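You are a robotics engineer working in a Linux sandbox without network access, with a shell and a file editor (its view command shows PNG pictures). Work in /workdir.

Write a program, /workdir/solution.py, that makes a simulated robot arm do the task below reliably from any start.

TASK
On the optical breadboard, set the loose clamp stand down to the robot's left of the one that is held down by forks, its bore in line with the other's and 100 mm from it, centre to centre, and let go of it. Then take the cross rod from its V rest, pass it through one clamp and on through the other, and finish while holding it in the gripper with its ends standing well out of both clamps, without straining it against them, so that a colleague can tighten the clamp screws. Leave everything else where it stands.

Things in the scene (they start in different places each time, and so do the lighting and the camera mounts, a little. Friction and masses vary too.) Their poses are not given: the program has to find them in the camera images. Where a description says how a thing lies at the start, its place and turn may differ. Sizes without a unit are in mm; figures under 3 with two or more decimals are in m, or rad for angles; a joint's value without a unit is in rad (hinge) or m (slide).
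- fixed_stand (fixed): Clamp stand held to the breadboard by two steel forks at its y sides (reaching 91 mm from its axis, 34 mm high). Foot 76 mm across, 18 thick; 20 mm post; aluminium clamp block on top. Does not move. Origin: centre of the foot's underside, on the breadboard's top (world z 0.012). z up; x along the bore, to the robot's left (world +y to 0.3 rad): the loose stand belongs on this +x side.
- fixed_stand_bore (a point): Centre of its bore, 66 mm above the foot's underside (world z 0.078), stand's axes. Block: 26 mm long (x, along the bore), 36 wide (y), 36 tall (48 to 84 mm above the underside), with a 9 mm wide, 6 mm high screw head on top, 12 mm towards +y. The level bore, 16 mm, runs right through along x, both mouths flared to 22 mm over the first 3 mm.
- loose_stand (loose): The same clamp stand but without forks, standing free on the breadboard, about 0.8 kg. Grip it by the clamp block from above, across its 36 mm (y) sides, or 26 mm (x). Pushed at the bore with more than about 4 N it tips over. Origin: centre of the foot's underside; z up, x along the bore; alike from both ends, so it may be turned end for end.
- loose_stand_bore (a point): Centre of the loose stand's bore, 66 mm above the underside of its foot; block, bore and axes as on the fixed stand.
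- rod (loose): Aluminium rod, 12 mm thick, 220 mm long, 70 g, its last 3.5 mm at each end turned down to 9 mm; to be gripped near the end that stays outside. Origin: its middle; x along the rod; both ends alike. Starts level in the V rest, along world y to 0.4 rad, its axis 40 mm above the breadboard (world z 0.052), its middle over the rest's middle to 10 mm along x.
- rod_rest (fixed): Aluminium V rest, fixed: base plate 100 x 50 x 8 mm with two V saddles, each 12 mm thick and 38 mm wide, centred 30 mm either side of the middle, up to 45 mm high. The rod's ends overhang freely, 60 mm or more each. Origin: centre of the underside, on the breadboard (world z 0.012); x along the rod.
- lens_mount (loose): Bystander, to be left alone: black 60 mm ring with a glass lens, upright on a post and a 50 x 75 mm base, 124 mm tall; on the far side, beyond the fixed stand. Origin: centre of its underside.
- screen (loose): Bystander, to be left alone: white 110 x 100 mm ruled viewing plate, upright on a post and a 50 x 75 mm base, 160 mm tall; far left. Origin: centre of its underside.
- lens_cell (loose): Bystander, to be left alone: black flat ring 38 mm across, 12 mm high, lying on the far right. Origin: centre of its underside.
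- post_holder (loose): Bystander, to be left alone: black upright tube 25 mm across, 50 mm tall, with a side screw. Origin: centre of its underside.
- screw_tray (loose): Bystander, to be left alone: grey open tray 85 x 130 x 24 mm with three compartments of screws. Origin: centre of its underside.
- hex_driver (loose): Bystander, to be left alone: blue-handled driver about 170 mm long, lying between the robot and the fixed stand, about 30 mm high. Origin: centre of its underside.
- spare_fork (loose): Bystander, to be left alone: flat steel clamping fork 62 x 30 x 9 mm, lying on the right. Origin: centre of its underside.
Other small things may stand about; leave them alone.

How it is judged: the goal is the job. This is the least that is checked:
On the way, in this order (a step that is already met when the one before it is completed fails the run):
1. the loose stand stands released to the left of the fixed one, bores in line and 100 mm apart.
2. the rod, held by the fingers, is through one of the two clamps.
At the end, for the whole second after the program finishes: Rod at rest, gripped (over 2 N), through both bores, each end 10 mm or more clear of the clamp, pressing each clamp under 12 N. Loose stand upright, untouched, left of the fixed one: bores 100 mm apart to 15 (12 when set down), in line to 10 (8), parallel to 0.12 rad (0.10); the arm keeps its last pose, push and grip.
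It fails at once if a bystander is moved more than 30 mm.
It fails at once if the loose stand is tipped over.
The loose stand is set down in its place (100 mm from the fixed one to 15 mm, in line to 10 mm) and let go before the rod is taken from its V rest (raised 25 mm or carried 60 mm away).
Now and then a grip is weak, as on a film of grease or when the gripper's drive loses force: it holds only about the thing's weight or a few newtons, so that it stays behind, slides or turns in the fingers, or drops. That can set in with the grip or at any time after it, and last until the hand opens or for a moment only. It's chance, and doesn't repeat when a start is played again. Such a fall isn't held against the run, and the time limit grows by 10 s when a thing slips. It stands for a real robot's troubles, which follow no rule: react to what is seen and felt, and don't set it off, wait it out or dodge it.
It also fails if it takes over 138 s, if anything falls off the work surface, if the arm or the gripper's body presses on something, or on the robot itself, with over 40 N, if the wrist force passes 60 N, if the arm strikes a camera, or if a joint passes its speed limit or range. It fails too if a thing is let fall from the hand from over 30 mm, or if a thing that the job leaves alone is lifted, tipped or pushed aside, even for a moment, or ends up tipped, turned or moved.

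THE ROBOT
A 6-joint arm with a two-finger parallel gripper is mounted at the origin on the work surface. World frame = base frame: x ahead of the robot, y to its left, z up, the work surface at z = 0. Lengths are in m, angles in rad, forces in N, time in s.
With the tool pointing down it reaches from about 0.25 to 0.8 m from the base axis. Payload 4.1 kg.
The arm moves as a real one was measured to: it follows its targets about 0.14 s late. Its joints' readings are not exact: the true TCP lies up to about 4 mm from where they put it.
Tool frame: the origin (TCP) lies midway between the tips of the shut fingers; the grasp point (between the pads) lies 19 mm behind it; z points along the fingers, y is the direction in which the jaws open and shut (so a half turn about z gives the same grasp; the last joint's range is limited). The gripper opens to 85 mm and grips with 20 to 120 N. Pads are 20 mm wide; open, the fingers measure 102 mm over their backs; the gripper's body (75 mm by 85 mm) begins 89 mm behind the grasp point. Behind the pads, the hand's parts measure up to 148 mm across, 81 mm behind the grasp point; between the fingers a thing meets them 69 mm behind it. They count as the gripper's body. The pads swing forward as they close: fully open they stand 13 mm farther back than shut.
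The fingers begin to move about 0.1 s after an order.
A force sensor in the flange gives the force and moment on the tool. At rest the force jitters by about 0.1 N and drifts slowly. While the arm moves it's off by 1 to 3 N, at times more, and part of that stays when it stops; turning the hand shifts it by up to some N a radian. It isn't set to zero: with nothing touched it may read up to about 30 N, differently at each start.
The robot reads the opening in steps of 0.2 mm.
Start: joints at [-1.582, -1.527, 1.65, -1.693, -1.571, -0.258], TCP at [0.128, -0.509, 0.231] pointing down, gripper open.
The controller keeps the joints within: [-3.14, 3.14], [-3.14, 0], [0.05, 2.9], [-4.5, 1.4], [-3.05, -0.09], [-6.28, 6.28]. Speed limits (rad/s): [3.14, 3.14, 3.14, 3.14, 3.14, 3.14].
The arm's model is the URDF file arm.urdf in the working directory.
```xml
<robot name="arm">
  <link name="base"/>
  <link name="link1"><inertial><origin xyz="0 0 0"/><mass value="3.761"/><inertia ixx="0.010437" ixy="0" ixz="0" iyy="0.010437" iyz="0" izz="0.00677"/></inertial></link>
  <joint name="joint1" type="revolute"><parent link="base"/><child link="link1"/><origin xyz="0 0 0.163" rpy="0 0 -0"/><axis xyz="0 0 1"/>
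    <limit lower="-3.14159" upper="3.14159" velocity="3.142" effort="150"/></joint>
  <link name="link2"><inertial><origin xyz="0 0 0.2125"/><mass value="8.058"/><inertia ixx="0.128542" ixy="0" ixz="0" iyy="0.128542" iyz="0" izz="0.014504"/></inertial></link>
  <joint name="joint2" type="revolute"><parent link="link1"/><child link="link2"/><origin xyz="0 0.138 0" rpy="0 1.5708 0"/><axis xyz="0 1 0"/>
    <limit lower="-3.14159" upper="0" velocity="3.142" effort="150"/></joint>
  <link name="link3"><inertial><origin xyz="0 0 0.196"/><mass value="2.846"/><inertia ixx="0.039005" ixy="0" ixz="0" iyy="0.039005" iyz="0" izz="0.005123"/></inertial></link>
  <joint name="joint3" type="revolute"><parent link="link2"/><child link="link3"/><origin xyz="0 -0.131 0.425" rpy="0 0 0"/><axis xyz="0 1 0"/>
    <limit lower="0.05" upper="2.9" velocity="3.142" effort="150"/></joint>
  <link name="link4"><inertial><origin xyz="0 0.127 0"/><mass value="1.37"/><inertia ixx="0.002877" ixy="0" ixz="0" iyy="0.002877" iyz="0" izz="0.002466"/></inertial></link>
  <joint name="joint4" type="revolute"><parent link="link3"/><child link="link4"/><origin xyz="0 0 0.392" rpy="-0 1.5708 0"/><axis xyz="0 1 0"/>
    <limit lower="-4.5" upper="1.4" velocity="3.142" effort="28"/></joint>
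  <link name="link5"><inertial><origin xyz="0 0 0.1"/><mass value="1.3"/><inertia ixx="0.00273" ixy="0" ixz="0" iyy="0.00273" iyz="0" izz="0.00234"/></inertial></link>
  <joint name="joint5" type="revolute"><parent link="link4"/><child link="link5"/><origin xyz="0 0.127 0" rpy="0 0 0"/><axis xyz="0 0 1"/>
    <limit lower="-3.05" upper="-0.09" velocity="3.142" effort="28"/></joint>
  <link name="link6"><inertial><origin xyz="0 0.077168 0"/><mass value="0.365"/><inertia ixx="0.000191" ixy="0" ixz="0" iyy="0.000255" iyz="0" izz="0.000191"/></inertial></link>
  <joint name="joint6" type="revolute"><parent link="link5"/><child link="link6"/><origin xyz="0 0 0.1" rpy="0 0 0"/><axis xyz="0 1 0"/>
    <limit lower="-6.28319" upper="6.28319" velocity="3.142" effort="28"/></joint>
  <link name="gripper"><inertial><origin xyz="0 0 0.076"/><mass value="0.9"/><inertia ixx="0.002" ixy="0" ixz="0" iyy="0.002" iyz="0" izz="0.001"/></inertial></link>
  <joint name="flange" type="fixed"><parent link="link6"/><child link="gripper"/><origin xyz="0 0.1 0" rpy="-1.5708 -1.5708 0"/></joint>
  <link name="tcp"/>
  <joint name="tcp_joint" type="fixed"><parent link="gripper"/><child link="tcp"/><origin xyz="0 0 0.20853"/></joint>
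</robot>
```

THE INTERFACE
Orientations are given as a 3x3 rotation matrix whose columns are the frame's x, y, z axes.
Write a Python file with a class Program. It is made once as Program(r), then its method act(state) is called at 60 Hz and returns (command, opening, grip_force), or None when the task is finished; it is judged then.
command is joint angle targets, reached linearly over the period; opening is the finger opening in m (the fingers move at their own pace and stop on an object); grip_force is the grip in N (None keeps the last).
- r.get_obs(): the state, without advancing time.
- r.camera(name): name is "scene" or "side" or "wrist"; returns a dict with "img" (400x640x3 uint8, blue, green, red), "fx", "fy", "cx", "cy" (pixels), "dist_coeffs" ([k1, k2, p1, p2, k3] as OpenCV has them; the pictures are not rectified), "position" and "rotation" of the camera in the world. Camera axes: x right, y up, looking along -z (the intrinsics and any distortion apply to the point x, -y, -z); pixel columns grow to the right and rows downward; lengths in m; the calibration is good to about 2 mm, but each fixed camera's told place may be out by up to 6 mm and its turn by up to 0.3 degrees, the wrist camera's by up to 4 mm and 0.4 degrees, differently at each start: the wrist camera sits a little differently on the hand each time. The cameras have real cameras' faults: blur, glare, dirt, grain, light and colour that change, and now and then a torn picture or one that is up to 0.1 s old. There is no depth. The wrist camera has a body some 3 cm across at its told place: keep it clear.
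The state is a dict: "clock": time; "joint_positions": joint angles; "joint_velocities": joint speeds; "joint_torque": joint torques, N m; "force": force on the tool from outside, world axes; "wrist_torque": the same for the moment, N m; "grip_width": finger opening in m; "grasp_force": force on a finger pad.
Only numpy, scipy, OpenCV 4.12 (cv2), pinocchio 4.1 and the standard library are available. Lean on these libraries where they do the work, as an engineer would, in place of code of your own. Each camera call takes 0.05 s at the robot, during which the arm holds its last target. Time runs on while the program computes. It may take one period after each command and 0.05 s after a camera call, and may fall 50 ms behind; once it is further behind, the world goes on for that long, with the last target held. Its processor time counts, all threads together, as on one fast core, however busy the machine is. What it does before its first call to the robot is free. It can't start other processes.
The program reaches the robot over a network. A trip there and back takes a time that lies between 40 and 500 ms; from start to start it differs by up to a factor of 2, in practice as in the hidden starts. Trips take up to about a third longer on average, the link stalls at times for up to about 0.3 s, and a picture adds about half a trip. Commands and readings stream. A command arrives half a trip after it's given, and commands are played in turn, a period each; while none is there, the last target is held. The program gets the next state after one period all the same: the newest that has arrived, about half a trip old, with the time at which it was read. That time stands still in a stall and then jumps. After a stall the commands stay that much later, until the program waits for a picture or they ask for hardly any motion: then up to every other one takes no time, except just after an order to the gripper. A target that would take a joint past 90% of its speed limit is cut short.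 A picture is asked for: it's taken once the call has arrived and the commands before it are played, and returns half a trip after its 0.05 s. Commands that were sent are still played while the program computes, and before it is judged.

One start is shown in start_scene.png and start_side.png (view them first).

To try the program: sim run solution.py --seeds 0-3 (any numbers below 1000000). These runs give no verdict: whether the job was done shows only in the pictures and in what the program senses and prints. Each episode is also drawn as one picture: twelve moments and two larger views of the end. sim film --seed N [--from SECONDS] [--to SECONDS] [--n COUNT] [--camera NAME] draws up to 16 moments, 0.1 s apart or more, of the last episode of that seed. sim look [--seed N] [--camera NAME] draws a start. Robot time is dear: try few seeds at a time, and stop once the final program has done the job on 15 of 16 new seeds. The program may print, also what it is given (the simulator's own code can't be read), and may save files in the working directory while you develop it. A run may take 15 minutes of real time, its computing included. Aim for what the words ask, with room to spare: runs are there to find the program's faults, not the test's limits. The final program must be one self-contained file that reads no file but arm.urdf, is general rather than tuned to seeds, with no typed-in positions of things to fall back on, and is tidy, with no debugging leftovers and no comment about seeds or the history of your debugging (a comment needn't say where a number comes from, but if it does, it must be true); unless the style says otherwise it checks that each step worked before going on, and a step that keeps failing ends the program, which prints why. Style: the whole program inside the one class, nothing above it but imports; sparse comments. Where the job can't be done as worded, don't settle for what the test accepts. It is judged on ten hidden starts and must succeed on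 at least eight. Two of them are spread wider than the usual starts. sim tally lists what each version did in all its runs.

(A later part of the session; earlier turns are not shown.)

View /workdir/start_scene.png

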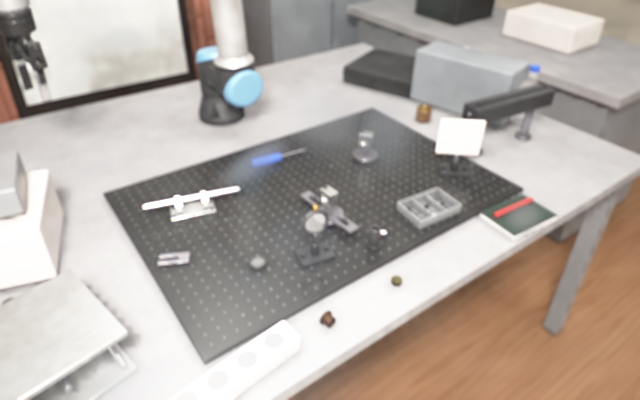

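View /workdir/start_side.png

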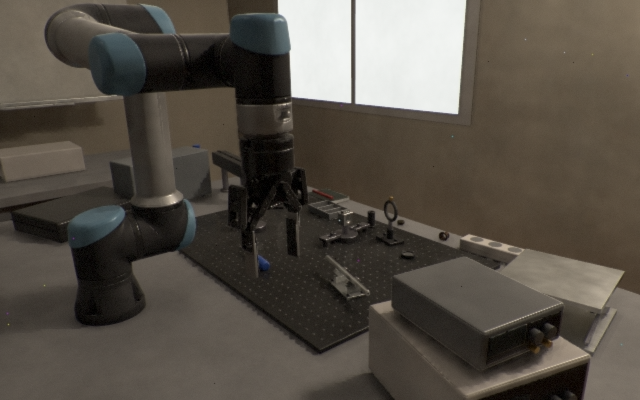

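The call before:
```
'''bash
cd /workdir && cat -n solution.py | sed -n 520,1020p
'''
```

```text
   520	            place = self.fixed[:2] + (self.SPACING + a) * bore + b * aside
   521	            local = [(place - tray[:2]) @ self.along(tray[2] + turn) for turn in (0, np.pi / 2)]
   522	            gap = np.linalg.norm(np.maximum(np.abs(local) - half, 0)) - self.FOOT_RADIUS
   523	            if score < 0.6 or gap > 0.001:
   524	                if a or b:
   525	                    print(f"The stand goes {1000 * np.hypot(a, b):.0f} mm off its place to miss the screw tray.")
   526	                return np.r_[place, self.fixed[2]]
   527	        raise self.Failed("the screw tray, which is to be left alone, stands in the loose stand's place")
   528	
   529	    def stand_route(self, start, goal):
   530	        """Corner points of a way round the fixed clamp that passes over as little as possible."""
   531	        centre, low_things = self.fixed[:2], self.low_things()
   532	        routes = [[]] + [[(x, centre[1] + y) for y in ys] for x in np.arange(0.31, centre[0] - 0.08, 0.015)
   533	                         for ys in ([-0.05], [0.05], [0.12], [-0.07, 0.09], [-0.16, 0.09], [-0.16, 0.16])]
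   534	
   535	        def cost(route):
   536	            knots = np.array([start, *route, goal])
   537	            lengths = np.r_[0, np.cumsum(np.linalg.norm(np.diff(knots, axis=0), axis=1))]
   538	            points = np.transpose([np.interp(np.arange(0, lengths[-1] + 0.004, 0.004), lengths, k) for k in knots.T])
   539	            gaps = np.linalg.norm(points[:, None] - low_things, axis=2).min(axis=1) - self.FOOT_RADIUS
   540	            crowding = np.maximum(0.09 - np.linalg.norm(points - centre, axis=1), 0)
   541	            return np.sum(1 + 8 * np.clip((0.025 - gaps) / 0.02, 0, 1) + 2e4 * crowding)
   542	
   543	        return min(routes, key=cost)
   544	
   545	    def stand_sag(self):
   546	        """How far the stand has slid down in the fingers; None if it is not seen there."""
   547	        view = yield from self.snap()
   548	        hand = self.pose(view.q)
   549	
   550	        def score(shifts, blur):
   551	            places = hand[:2] + shifts[:, :1] * self.along(hand[3])
   552	            poses = np.c_[places, np.full(len(shifts), hand[3]), hand[2] - self.STAND_HOLD - shifts[:, 1]]
   553	            return self.match([view], self.stand_edges(), poses, blur)
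   554	
   555	        fits = [self.climb(score, (0, sag), (0.004, 0.005), 3) for sag in (0, 0.01, 0.02, 0.03)]
   556	        (_, sag), quality = max(fits, key=lambda f: f[1])
   557	        return sag if quality > 0.2 else None
   558	
   559	    def holds_stand(self):
   560	        return self.state["grip_width"] > 0.028 and self.state["grasp_force"] > 0.5
   561	
   562	    def stand_gone(self):
   563	        """Also notes where the stand was last felt."""
   564	        if self.holds_stand():
   565	            self.loose = self.pose(self.state["joint_positions"])[[0, 1, 3]]
   566	        return not self.holds_stand()
   567	
   568	    def put_stand_down(self, place, sag):
   569	        if not self.stand_gone():
   570	            hover = 0.035 if sag is None else 0.0035 + 1.1 * max(sag, 0)
   571	            loaded = self.wrench()[2]
   572	
   573	            def landed():
   574	                return self.wrench()[2] - loaded > 4
   575	
   576	            if not (yield from self.move(self.at(place, self.STAND_HOLD + hover, place[2]), speed=0.07, stop=landed)):
   577	                yield from self.feel_towards(self.at(place, self.STAND_HOLD - 0.001, place[2]), 0.004, landed)
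   578	        yield from self.release(self.OPEN)
   579	        hand = self.pose()
   580	        yield from self.move(self.at(hand, 0.15, hand[3]), speed=0.2)
   581	
   582	    def grip_stand(self, hold):
   583	        """Grips the stand and feels whether it comes up with the hand."""
   584	        for _ in range(3):
   585	            yield from self.wait(1.5, self.arrived)
   586	            free = self.wrench()[2]
   587	            if (yield from self.close(self.STAND_GRIP, 0.028, 0.040)):
   588	                yield from self.move(hold + 0.006 * self.UP, speed=0.04)
   589	                yield from self.wait(1.5, self.arrived)
   590	                if self.firm() and free - self.wrench()[2] > 4:
   591	                    return True
   592	            print("The grip on the stand is poor; taking it again.")
   593	            yield from self.release(0.065)
   594	            yield from self.move(hold, speed=0.05)
   595	        return False
   596	
   597	    def shift_stand(self, goal):
   598	        start, top = self.loose, self.STAND_HOLD + self.STAND_LIFT
   599	        above, hold = self.at(start, 0.15, start[2]), self.at(start, self.STAND_HOLD, start[2])
   600	        self.opening = 0.065
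   601	        yield from self.move(above)
   602	        yield from self.move(hold, speed=0.15)
   603	        if not (yield from self.grip_stand(hold)):
   604	            self.opening = self.OPEN
   605	            yield from self.move(above, speed=0.2)
   606	            return
   607	        yield from self.move(self.at(start, top, start[2]), speed=0.1)
   608	        sag = yield from self.stand_sag()
   609	        if not (self.holds_stand() and self.firm() and (sag or 0) < 0.013):
   610	            print("The stand slipped as it was lifted; taking it again.")
   611	            yield from self.put_stand_down(start, sag)
   612	            return
   613	        route = [*self.stand_route(start[:2], goal[:2]), goal]
   614	        headings = np.linspace(start[2], goal[2], len(route) + 1)[1:]
   615	        if (yield from self.move(*[self.at(p, top, h) for p, h in zip(route, headings)], speed=0.22,
   616	                                 stop=self.stand_gone)):
   617	            print("The stand fell from the fingers.")
   618	            goal = self.pose()[[0, 1, 3]]
   619	        yield from self.put_stand_down(goal, (yield from self.stand_sag()))
   620	
   621	    def place_stand(self):
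   622	        for _ in range(5):
   623	            views = yield from self.measure_loose()
   624	            error = self.loose - self.goal
   625	            lengthwise, aside = (abs(error[:2] @ self.along(self.goal[2] + a)) for a in (0, np.pi / 2))
   626	            if lengthwise < 0.005 and aside < 0.003 and abs(error[2]) < 0.06:
   627	                self.measure_fixed(views[:1])
   628	                self.line = np.arctan2(self.loose[1] - self.fixed[1], self.loose[0] - self.fixed[0])
   629	                return
   630	            yield from self.shift_stand(self.goal)
   631	        raise self.Failed("the loose stand cannot be set down in its place")
   632	
   633	    # The rod in the hand
   634	
   635	    def held_rod(self, view, droops, skews):
   636	        """The pinch point and the rod's directions when it points down and aside by the given angles."""
   637	        frame = self.tool(view.q)
   638	        pitch = self.lean + np.asarray(droops)
   639	        axes = np.stack(np.broadcast_arrays(np.cos(pitch), skews, np.sin(pitch)), axis=-1) @ frame.rotation.T
   640	        return frame.translation - self.PINCH * frame.rotation[:, 2], axes
   641	
   642	    def skew(self):
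   643	        return np.median(self.skews) if self.skews else 0.0
   644	
   645	    def match_sides(self, view, spine, axes):
   646	        """Edge evidence for the held rod's left and right sides beside points on its axis."""
   647	        side = self.ROD_RADIUS * self.tool(view.q).rotation[:, 1]
   648	        return np.array([self.evidence(view, spine + s * side, axes, 0.6, 1).mean(axis=0) for s in (-1, 1)])
   649	
   650	    def see_skew(self, view, droop):
   651	        skews = np.linspace(-0.01, 0.01, 41)
   652	        pinch, axes = self.held_rod(view, droop, skews)
   653	        sides = self.match_sides(view, pinch + np.linspace(0.07, self.REACH - 0.006, 60)[:, None, None] * axes, axes)
   654	        return skews[np.argmax(sides.min(axis=0) + 0.3 * sides.sum(axis=0))]
   655	
   656	    def see_tip(self, view, least=-0.02, most=0.85):
   657	        """The droop at which the rod's lengthwise stripes end in a rim, and how clear that rim is."""
   658	        droops = np.arange(least, most, 0.002)
   659	        pinch, axes = self.held_rod(view, droops, self.skew())
   660	        tips = pinch + self.REACH * axes
   661	        rim = self.match_end(view, tips, axes, 0.8)
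   662	        rim[self.project(view, tips)[1] < 10] = 0
   663	        sides = self.match_sides(view, tips[None], axes).min(axis=0)
   664	        shaft = np.minimum(0.3 * np.clip(sides, 0, 1) - rim - 0.08, 0.12)
   665	        behind = np.r_[np.cumsum(shaft[::-1])[::-1][6:], np.zeros(6)]
   666	        best = np.argmax(rim + 0.3 * behind + 0.3 * (np.abs(droops - self.droop) < 0.007))
   667	        return droops[best], rim[best]
   668	
   669	    def tip_in_view(self):
   670	        return self.lean + self.droop > np.radians(43)
   671	
   672	    def holds_rod(self):
   673	        return self.state["grip_width"] > 0.002
   674	
   675	    def rod_sits_well(self, limit):
   676	        """Measures the rod in the hand; False if it is gone, loose, or has turned by over the limit."""
   677	        view = yield from self.snap()
   678	        droop, clarity = self.see_tip(view)
   679	        if not self.tip_in_view() and clarity < 0.35:
   680	            droop = self.droop
   681	        if not (self.holds_rod() and self.firm()) or droop > limit:
   682	            return False
   683	        if clarity > (0.35 if abs(droop - self.droop) < 0.008 else 0.7) or droop > self.droop + 0.02:
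   684	            self.droop = max(droop, -0.005)
   685	        self.skews.append(self.see_skew(view, self.droop))
   686	        return True
   687	
   688	    # The rod in its rest
   689	
   690	    def rod_grasp(self, middle, heading):
   691	        return self.at(middle[:2] - (self.REACH - self.HALF_ROD) * self.along(heading), self.REST_AXIS, heading,
   692	                       self.lean)
   693	
   694	    def hand_room(self, pose):
   695	        """The gap between the hand and the two clamp blocks, or its overhang where tall things may stand."""
   696	        block = [(x, y, z) for x in (-0.013, 0.013) for y in (-0.018, 0, 0.018) for z in (0.06, 0.08, self.BLOCK_TOP)]
   697	        block += [(x, y, 0.102) for x in (-0.004, 0.004) for y in (-0.015, 0.015)]
   698	        points = np.vstack([block @ pin.rpy.rpyToMatrix(0, 0, s[2]).T + [*s[:2], 0] for s in (self.fixed, self.loose)])
   699	        frame = self.frame(pose)
   700	        x, y, z = ((points - frame.translation) @ frame.rotation).T
   701	        gaps = [np.linalg.norm(np.maximum([np.abs(x) - a, np.abs(y) - b, np.maximum(near + z, -z - far)], 0), axis=0)
   702	                for a, b, near, far in self.HAND_BOXES]
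   703	        low, high = self.board_extent()
   704	        tail = pose[:2] - 0.155 * frame.rotation[:2, 2]
   705	        inside = min((tail - low).min(), (high - tail).min()) + 0.025
   706	        off_far_left = ((low + (high - low) * [0.45, 0.72]) - tail).max()
   707	        return min(np.min(gaps), inside, off_far_left)
   708	
   709	    def plan_hold(self):
   710	        """Chooses the lean, the rod's end and the roll; returns the heading to grip the rod at.
   711	
   712	        For threading the hand is rolled towards the robot, for reach and to clear the tall things beyond.
   713	        """
   714	        for self.lean in self.LEANS:
   715	            for self.roll in (-0.35, -0.45, -0.55, -0.7):
   716	                if self.in_reach(self.threading(self.STANDOFF) + 0.055 * self.UP, 0.4):
   717	                    break
   718	            else:
   719	                continue
   720	            for heading in (self.rest[2], self.rest[2] + np.pi):
   721	                grasp = self.rod_grasp(self.middle, heading)
   722	                if self.hand_room(grasp) > 0.007 and self.in_reach(grasp + 0.11 * self.UP, 0.3):
   723	                    return heading
   724	        raise self.Failed("there is no room for the hand to take and thread the rod")
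   725	
   726	    def measure_rod(self, views):
   727	        """Finds the rod's place along the rest from its two ends; False if it is not there."""
   728	        axis = np.r_[self.along(self.rest[2]), 0]
   729	        middles = np.r_[self.rest[:2], self.REST_AXIS] + np.arange(-0.03, 0.03, 0.00025)[:, None] * axis
   730	
   731	        def rims(places, out):
   732	            return np.mean([self.match_end(v, places, np.tile(out, (len(places), 1)), 0.8) for v in views], axis=0)
   733	
   734	        ends = [rims(middles + self.HALF_ROD * out, out) for out in (axis, -axis)]
   735	        both = np.minimum(*ends) + 0.5 * np.add(*ends)
   736	        self.middle = middles[np.argmax(both)]
   737	        overhang = np.linspace(0.06, 0.10, 20)[:, None]
   738	        stripes = -np.mean([rims(self.middle + overhang * out, out) for out in (axis, -axis)])
   739	        return both.max() > 0.2 and stripes > 0.1
   740	
   741	    def lift_rod(self):
   742	        """Raises the rod a little; if it has slipped, lowers it again and returns False."""
   743	        self.droop, self.skews = 0.003, []
   744	        slack = yield from self.move(self.grasp + 0.02 * self.UP, speed=0.06, stop=lambda: not self.firm())
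   745	        yield from self.wait(1.5, lambda: self.arrived() or not self.firm())
   746	        sound = not slack and self.firm() and (yield from self.rod_sits_well(0.02))
   747	        if sound and self.tip_in_view():
   748	            return True
   749	        # Where the tip is out of sight, a drooping rod is felt against the far saddle
   750	        free = self.wrench()
   751	        yield from self.move(self.grasp + 0.003 * self.UP, speed=0.04)
   752	        yield from self.wait(1.5, self.arrived)
   753	        return sound and np.linalg.norm((self.wrench() - free)[3:]) < 0.15
   754	
   755	    def take_rod(self):
   756	        """Lifts the rod off its rest, gripping anew if it slips; False if it is not in the rest."""
   757	        self.droop, self.skews, self.nudge = 0.0, [], np.zeros(3)
   758	        self.middle = self.rest
   759	        heading = self.plan_hold()
   760	        views = [(yield from self.look(self.over(self.rest, heading, -0.025, 0.23)))]
   761	        views.append((yield from self.look(self.rod_grasp(self.rest, heading) + 0.09 * self.UP)))
   762	        self.rest = self.fit(views, self.plate_edges(), self.rest, (0.003, 0.003, 0.03))[0]
   763	        if not self.measure_rod(views):
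   764	            return False
   765	        heading, self.opening = self.plan_hold(), 0.04
   766	        yield from self.move(self.rod_grasp(self.middle, heading) + 0.085 * self.UP)
   767	        for _ in range(5):
   768	            self.grasp, free = self.rod_grasp(self.middle, heading), self.wrench()
   769	            if (yield from self.move(self.grasp, speed=0.1, stop=lambda: np.linalg.norm((self.wrench() - free)[:3]) > 8)):
< truncated lines 251-258 >
...rn False
   778	        raise self.Failed("the rod keeps slipping")
   779	
   780	    def leave_rod(self):
   781	        yield from self.release(0.04)
   782	        yield from self.move(self.raised(self.pose(), 0.19), speed=0.2)
   783	        self.opening = self.OPEN
   784	
   785	    def carry(self, goal, height, stop=None):
   786	        """Up and across to above the goal, turning with the arm drawn in and passing this side of the stands."""
   787	        route = [self.pose()]
   788	        if abs(goal[3] - route[0][3]) > np.pi / 2:
   789	            route.append((route[0] + goal) / 2)
   790	            route[1][:2] = 0.42, np.clip((route[0] if route[0][1] > goal[1] else goal)[1], -0.25, 0.25)
   791	        if route[-1][1] > self.fixed[1] > goal[1]:
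   792	            lane = np.clip(min(self.fixed[0], self.loose[0]) - 0.09, 0.32, max(route[-1][0], goal[0]))
   793	            route += [np.r_[lane, y, 0, np.pi / 2, self.lean, 0]
   794	                      for y in (min(route[-1][1], self.loose[1]), self.fixed[1] - 0.17)]
   795	        return (yield from self.move(*[self.raised(p, height) for p in (*route, goal)], speed=0.35, turn=1.4, stop=stop))
   796	
   797	    def return_rod(self):
   798	        """Draws the rod, however it hangs, through the far saddle until it lies level in the rest."""
   799	        heading = self.grasp[3]
   800	        notch = self.rest[:2] + 0.036 * self.along(heading)
   801	        sweep = [self.at(notch + 0.022 * self.along(heading), self.REST_AXIS + 0.185, heading, self.lean)]
   802	        for angle in np.linspace(np.pi / 2, 0.25, 9):
   803	            length = self.REACH - 0.016 / np.sin(angle)
   804	            sweep.append(self.at(notch - length * np.cos(angle) * self.along(heading),
   805	                                 self.REST_AXIS + length * np.sin(angle), heading, self.lean))
   806	        yield from self.carry(sweep[0], self.DANGLE_HEIGHT)
   807	        yield from self.move(sweep[0], speed=0.15)
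   808	        free = self.wrench()
   809	        if (yield from self.move(*sweep[1:], self.grasp + 0.01 * self.UP, speed=0.1,
   810	                                 stop=lambda: np.linalg.norm((self.wrench() - free)[:3]) > 20)):
   811	            raise self.Failed("the rod jams on its way back into the rest")
   812	        yield from self.leave_rod()
   813	
   814	    @staticmethod
   815	    def rod_axes(rods):
   816	        """Directions along and across rods given as (x, y, z, heading, slope)."""
   817	        heading, slope = rods[:, 3], rods[:, 4]
   818	        return (np.c_[np.cos(heading) * np.cos(slope), np.sin(heading) * np.cos(slope), np.sin(slope)],
   819	                np.c_[-np.sin(heading), np.cos(heading), 0 * heading])
   820	
   821	    def match_streak(self, views, rods):
   822	        """How well each rod pose covers a bright streak that stops at its ends."""
   823	        axes, sides = self.rod_axes(rods)
   824	        stations = np.linspace(-0.135, 0.135, 55)
   825	        spine = rods[:, None, :3] + stations[:, None] * axes[:, None]
   826	        on_rod = np.abs(stations) < self.HALF_ROD
   827	        on_metal = np.any([np.hypot(*(spine[..., :2] - thing[:2]).T).T < 0.05
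   828	                           for thing in (self.fixed, self.loose, self.rest)], axis=0)
   829	        total = 0
   830	        for view in views:
   831	            light = np.log(cv2.GaussianBlur(view.grey, (0, 0), 1) + 15)
   832	            light[view.clear == 0] = np.nan
   833	            left, *core, right = (cv2.remap(light, *self.project(view, spine + offset * sides[:, None]),
   834	                                            cv2.INTER_LINEAR, borderValue=np.nan)
   835	                                  for offset in (-0.01, -0.002, 0.002, 0.01))
   836	            streak = np.maximum(np.tanh((np.mean(core, axis=0) - np.maximum(left, right)) / 0.4), 0)
   837	            total += np.nan_to_num(np.where(on_rod, streak - 0.2 * ~on_metal, -streak * ~on_metal)).mean(axis=1)
   838	        return total / len(views)
   839	
   840	    def fit_streak(self, views, rod, reach):
   841	        """Refines a rod pose by shifts along, across and up, and by turns."""
   842	        basis = np.eye(5)
   843	        basis[:2, :3] = np.vstack(self.rod_axes(rod[None]))
   844	        shift, score = self.climb(lambda shifts, _: self.match_streak(views, rod + shifts @ basis), np.zeros(5), reach, 3)
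   845	        return rod + shift @ basis, score
   846	
   847	    def blank_driver(self, view):
   848	        """Keeps the driver's shaft from being taken for the rod."""
   849	        if len(self.driver):
   850	            pixels = np.hstack(self.project(view, np.c_[self.driver, np.full(len(self.driver), 0.025)][:, None]))
   851	            width = int(view.matrix[0, 0] * 0.026 / view.eye.translation[2])
   852	            cv2.polylines(view.clear, [pixels.astype(np.int32)], False, 0, width)
   853	        return view
   854	
   855	    def find_fallen_rod(self):
   856	        lying = self.BOARD + self.ROD_RADIUS
   857	        views = yield from self.survey(0.03)
   858	        self.find_driver(views)
   859	        views = [self.blank_driver(view) for view in views]
   860	        edges = self.segments(*[((-0.11, y, lying), (0.11, y, lying)) for y in (-0.004, -0.002, 0.002, 0.004)], count=40)
   861	        fits = [self.fit_streak(views, np.r_[p[:2], lying, p[2], 0], (0.06, 0.008, 0, 0.06, 0))
   862	                for p in self.scan(views, edges, np.arange(0, np.pi, 0.05), 8)]
   863	        fits.sort(key=lambda f: f[1])
   864	        tilted = [self.fit_streak(views, rod, (0, 0.006, 0.016, 0.05, 0.24))[0] for rod, _ in fits[-3:]]
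   865	        rod, score = max((self.fit_streak(views, rod, (0.08, 0.002, 0, 0.01, 0)) for rod in tilted), key=lambda f: f[1])
   866	        if score > 0.08:
   867	            aside, views = 0.07 * self.along(rod[3] + np.pi / 2), []
   868	            for place in (rod[:2] + aside, rod[:2] - aside):
   869	                views.append(self.blank_driver((yield from self.look(self.over(place, rod[3], 0.0, 0.25)))))
   870	            for reach in ((0, 0.012, 0.02, 0.06, 0.2), (0.04, 0.002, 0, 0.01, 0), (0, 0.003, 0.006, 0.02, 0.05)):
   871	                rod, score = self.fit_streak(views, rod, reach)
   872	        if score < 0.15:
   873	            raise self.Failed("the rod cannot be found")
   874	        # The streak is a highlight above the axis; a rod with an end near the board rests on it
   875	        resting = lying + self.HALF_ROD * abs(np.sin(rod[4]))
   876	        rod[2] = resting if rod[2] < resting + 0.012 else rod[2] - 0.004
   877	        return rod
   878	
   879	    def retrieve_rod(self):
   880	        """Picks the rod up from where it fell and lays it in its rest."""
   881	        self.opening = self.OPEN
   882	        yield from self.move(self.raised(self.pose(), 0.25))
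   883	        rod = yield from self.find_fallen_rod()
   884	        axis = self.rod_axes(rod[None])[0][0]
   885	        things = np.vstack([self.low_things(), self.fixed[:2], self.loose[:2]])
   886	
   887	        def room(offset):
   888	            return min(np.linalg.norm(things - rod[:2] - offset * axis[:2], axis=1).min(), 0.06)
   889	
   890	        offset = max((0, 0.02, -0.02, 0.06, -0.06, 0.08, -0.08), key=room)
   891	        place = rod[:3] + offset * axis
   892	        hold = self.at(place, max(place[2], self.BOARD + self.PINCH + 0.0015), rod[3], rod[4])
   893	        self.opening = 0.03
   894	        yield from self.move(hold + 0.12 * self.UP, hold + 0.02 * self.UP, speed=0.15)
   895	        yield from self.wait(1.5, self.arrived)
   896	        free = self.wrench()
   897	        yield from self.feel_towards(hold, 0.008, lambda: self.wrench()[2] - free[2] > 3)
   898	        if (yield from self.close(self.ROD_GRIP, 0.002, 0.014)):
   899	            outside = offset if abs(offset) > 0.03 else 0
   900	            drawn = hold + np.r_[outside * axis[:2], 0.025, 0, 0, 0]
   901	            heading = self.nearest(self.rest[2], rod[3], np.pi)
   902	            lay = self.at(self.rest[:2] + outside * self.along(heading), self.REST_AXIS + hold[2] - place[2] + 0.005,
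   903	                          heading)
   904	            yield from self.move(drawn, speed=0.06)
   905	            if not (yield from self.move(self.raised(drawn, self.CARRY_HEIGHT), self.raised(lay, self.CARRY_HEIGHT),
   906	                                         speed=0.25, stop=lambda: not self.holds_rod())):
   907	                yield from self.move(lay, speed=0.1)
   908	        yield from self.leave_rod()
   909	
   910	    # Threading
   911	
   912	    def threading(self, depth):
   913	        """The hand pose that has the rod on the bores' line, its tip this far past the fixed one's centre."""
   914	        skew = self.skew()
   915	        pose = self.at(self.fixed[:2] + (depth - self.REACH) * self.along(self.line), self.BORE,
   916	                       self.line + skew / np.cos(self.roll), self.lean + self.droop + skew * np.tan(self.roll),
   917	                       self.roll)
   918	        pose[:3] += self.nudge
   919	        return pose
   920	
   921	    def strained(self):
   922	        load = self.wrench() - self.unloaded
   923	        return np.linalg.norm(load[:3]) > 3 or np.linalg.norm(load[3:]) > 0.55
   924	
   925	    def sideways_push(self, load):
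   926	        """The part across the rod of a load on its tip. Moments are read about the last joint."""
   927	        hand, axis = self.pose(), np.r_[self.along(self.line), 0]
   928	        self.tool(self.q)
   929	        lever = hand[:3] + self.REACH * axis - self.data.oMi[6].translation
   930	        trust = np.repeat([1, 10], 3)
   931	        force = np.linalg.lstsq(np.vstack([np.eye(3), pin.skew(lever)]) * trust[:, None], load * trust, rcond=None)[0]
   932	        return force - (force @ axis) * axis
   933	
   934	    def advance(self, start, end, speed):
   935	        """Feeds the rod on, giving way wherever it touches; False if it stays blocked."""
   936	        for _ in range(4):
   937	            loads = []
   938	
   939	            def touched():
   940	                loads.append(self.wrench() - self.unloaded)
   941	                return self.strained()
   942	
   943	            if not (yield from self.feel_towards(self.threading(end), speed, touched)):
   944	                return True
   945	            depth = (self.pose()[:2] - self.fixed[:2]) @ self.along(self.line) + self.REACH
   946	            yield from self.move(self.threading(max(start, depth - 0.012)), speed=0.03, stop=lambda: touched() and False)
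   947	            push = self.sideways_push(max(loads, key=np.linalg.norm))
   948	            push[2] += 0.2
   949	            self.nudge += 0.0012 * push / max(np.linalg.norm(push), 0.6)
   950	            yield from self.move(self.threading(max(start, depth - 0.012)), speed=0.03)
   951	            yield from self.wait(1.5, self.arrived)
   952	            yield from self.wait(0.1)
   953	        return False
   954	
   955	    def enter(self, centre):
   956	        """Creeps into the mouth of the clamp with this centre."""
   957	        mouth = centre - self.HALF_BLOCK
   958	        yield from self.move(self.threading(mouth - 0.005), speed=0.04, stop=self.strained)
   959	        return (yield from self.advance(mouth - 0.005, mouth + 0.010, 0.0065))
   960	
   961	    def feed_through(self):
   962	        gap = np.linalg.norm(self.loose[:2] - self.fixed[:2])
   963	        if not (yield from self.enter(0)):
   964	            return False
   965	        droop, clarity = self.see_tip((yield from self.snap()))
   966	        if not self.holds_rod() or (droop > self.droop + 0.12 and (self.tip_in_view() or clarity > 0.35)):
   967	            return False
   968	        if not (yield from self.advance(-0.008, gap - 0.027, 0.04)):
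   969	            return False
   970	        droop, clarity = self.see_tip((yield from self.snap()), self.droop - 0.01, self.droop + 0.04)
   971	        sunk = clarity > 0.5 and droop > self.droop + 0.008
   972	        lowered = np.zeros(3)
   973	        if sunk or not self.firm():
   974	            print("The rod has sunk onto the first bore; lowering its end to raise the tip.")
   975	            self.droop = (droop if sunk else self.droop) + 0.011
   976	            lowered = 0.0028 * pin.rpy.rpyToMatrix(self.roll, 0, self.line)[:, 2]
   977	        self.nudge -= lowered
   978	        if not (yield from self.enter(gap)):
   979	            return False
   980	        self.nudge += lowered / 2
   981	        return (yield from self.advance(gap - 0.008, gap / 2 + self.HALF_ROD - 0.001, 0.03))
   982	
   983	    def confirm(self):
   984	        for _ in range(3):
   985	            if not self.firm():
   986	                print("The grip has gone slack; taking the threaded rod again.")
   987	                yield from self.release(0.03)
   988	                yield from self.close(self.ROD_GRIP, 0.002, 0.014)
   989	                yield from self.move(self.pose() + 0.001 * self.UP, speed=0.01)
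   990	            view = yield from self.snap()
   991	            through = self.see_tip(view, self.droop - 0.02, self.droop + 0.028)[1] > 0.25 or not self.tip_in_view()
   992	            if self.holds_rod() and self.firm() and through:
   993	                stand, score = self.fit([view], self.stand_edges(), self.loose, (0.004, 0.004, 0))
   994	                if score < 0.15:
   995	                    raise self.Failed("the loose stand is no longer seen in its place")
   996	                if np.linalg.norm((self.wrench() - self.unloaded)[:3]) > 6:
   997	                    raise self.Failed("the rod is strained against the clamps")
   998	                return True
   999	        return False
  1000	
  1001	    def thread_rod(self):
  1002	        yield from self.carry(self.threading(self.STANDOFF), self.CARRY_HEIGHT, stop=lambda: not self.holds_rod())
  1003	        if not (yield from self.rod_sits_well(0.12)):
  1004	            return False
  1005	        for _ in range(2):
  1006	            yield from self.move(self.threading(self.STANDOFF), speed=0.2)
  1007	            if not (yield from self.rod_sits_well(0.12)):
  1008	                return False
  1009	            yield from self.move(self.threading(self.STANDOFF + 0.01), speed=0.05)
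  1010	            yield from self.wait(1.5, self.arrived)
  1011	            self.unloaded = self.wrench()
  1012	            if (yield from self.feed_through()) and (yield from self.confirm()):
  1013	                return True
  1014	            if not self.holds_rod():
  1015	                break
  1016	            print("The rod does not go through; drawing it back.")
  1017	            yield from self.move(self.threading(self.STANDOFF), speed=0.05)
  1018	        return False
  1019	
  1020	    def job(self):
```

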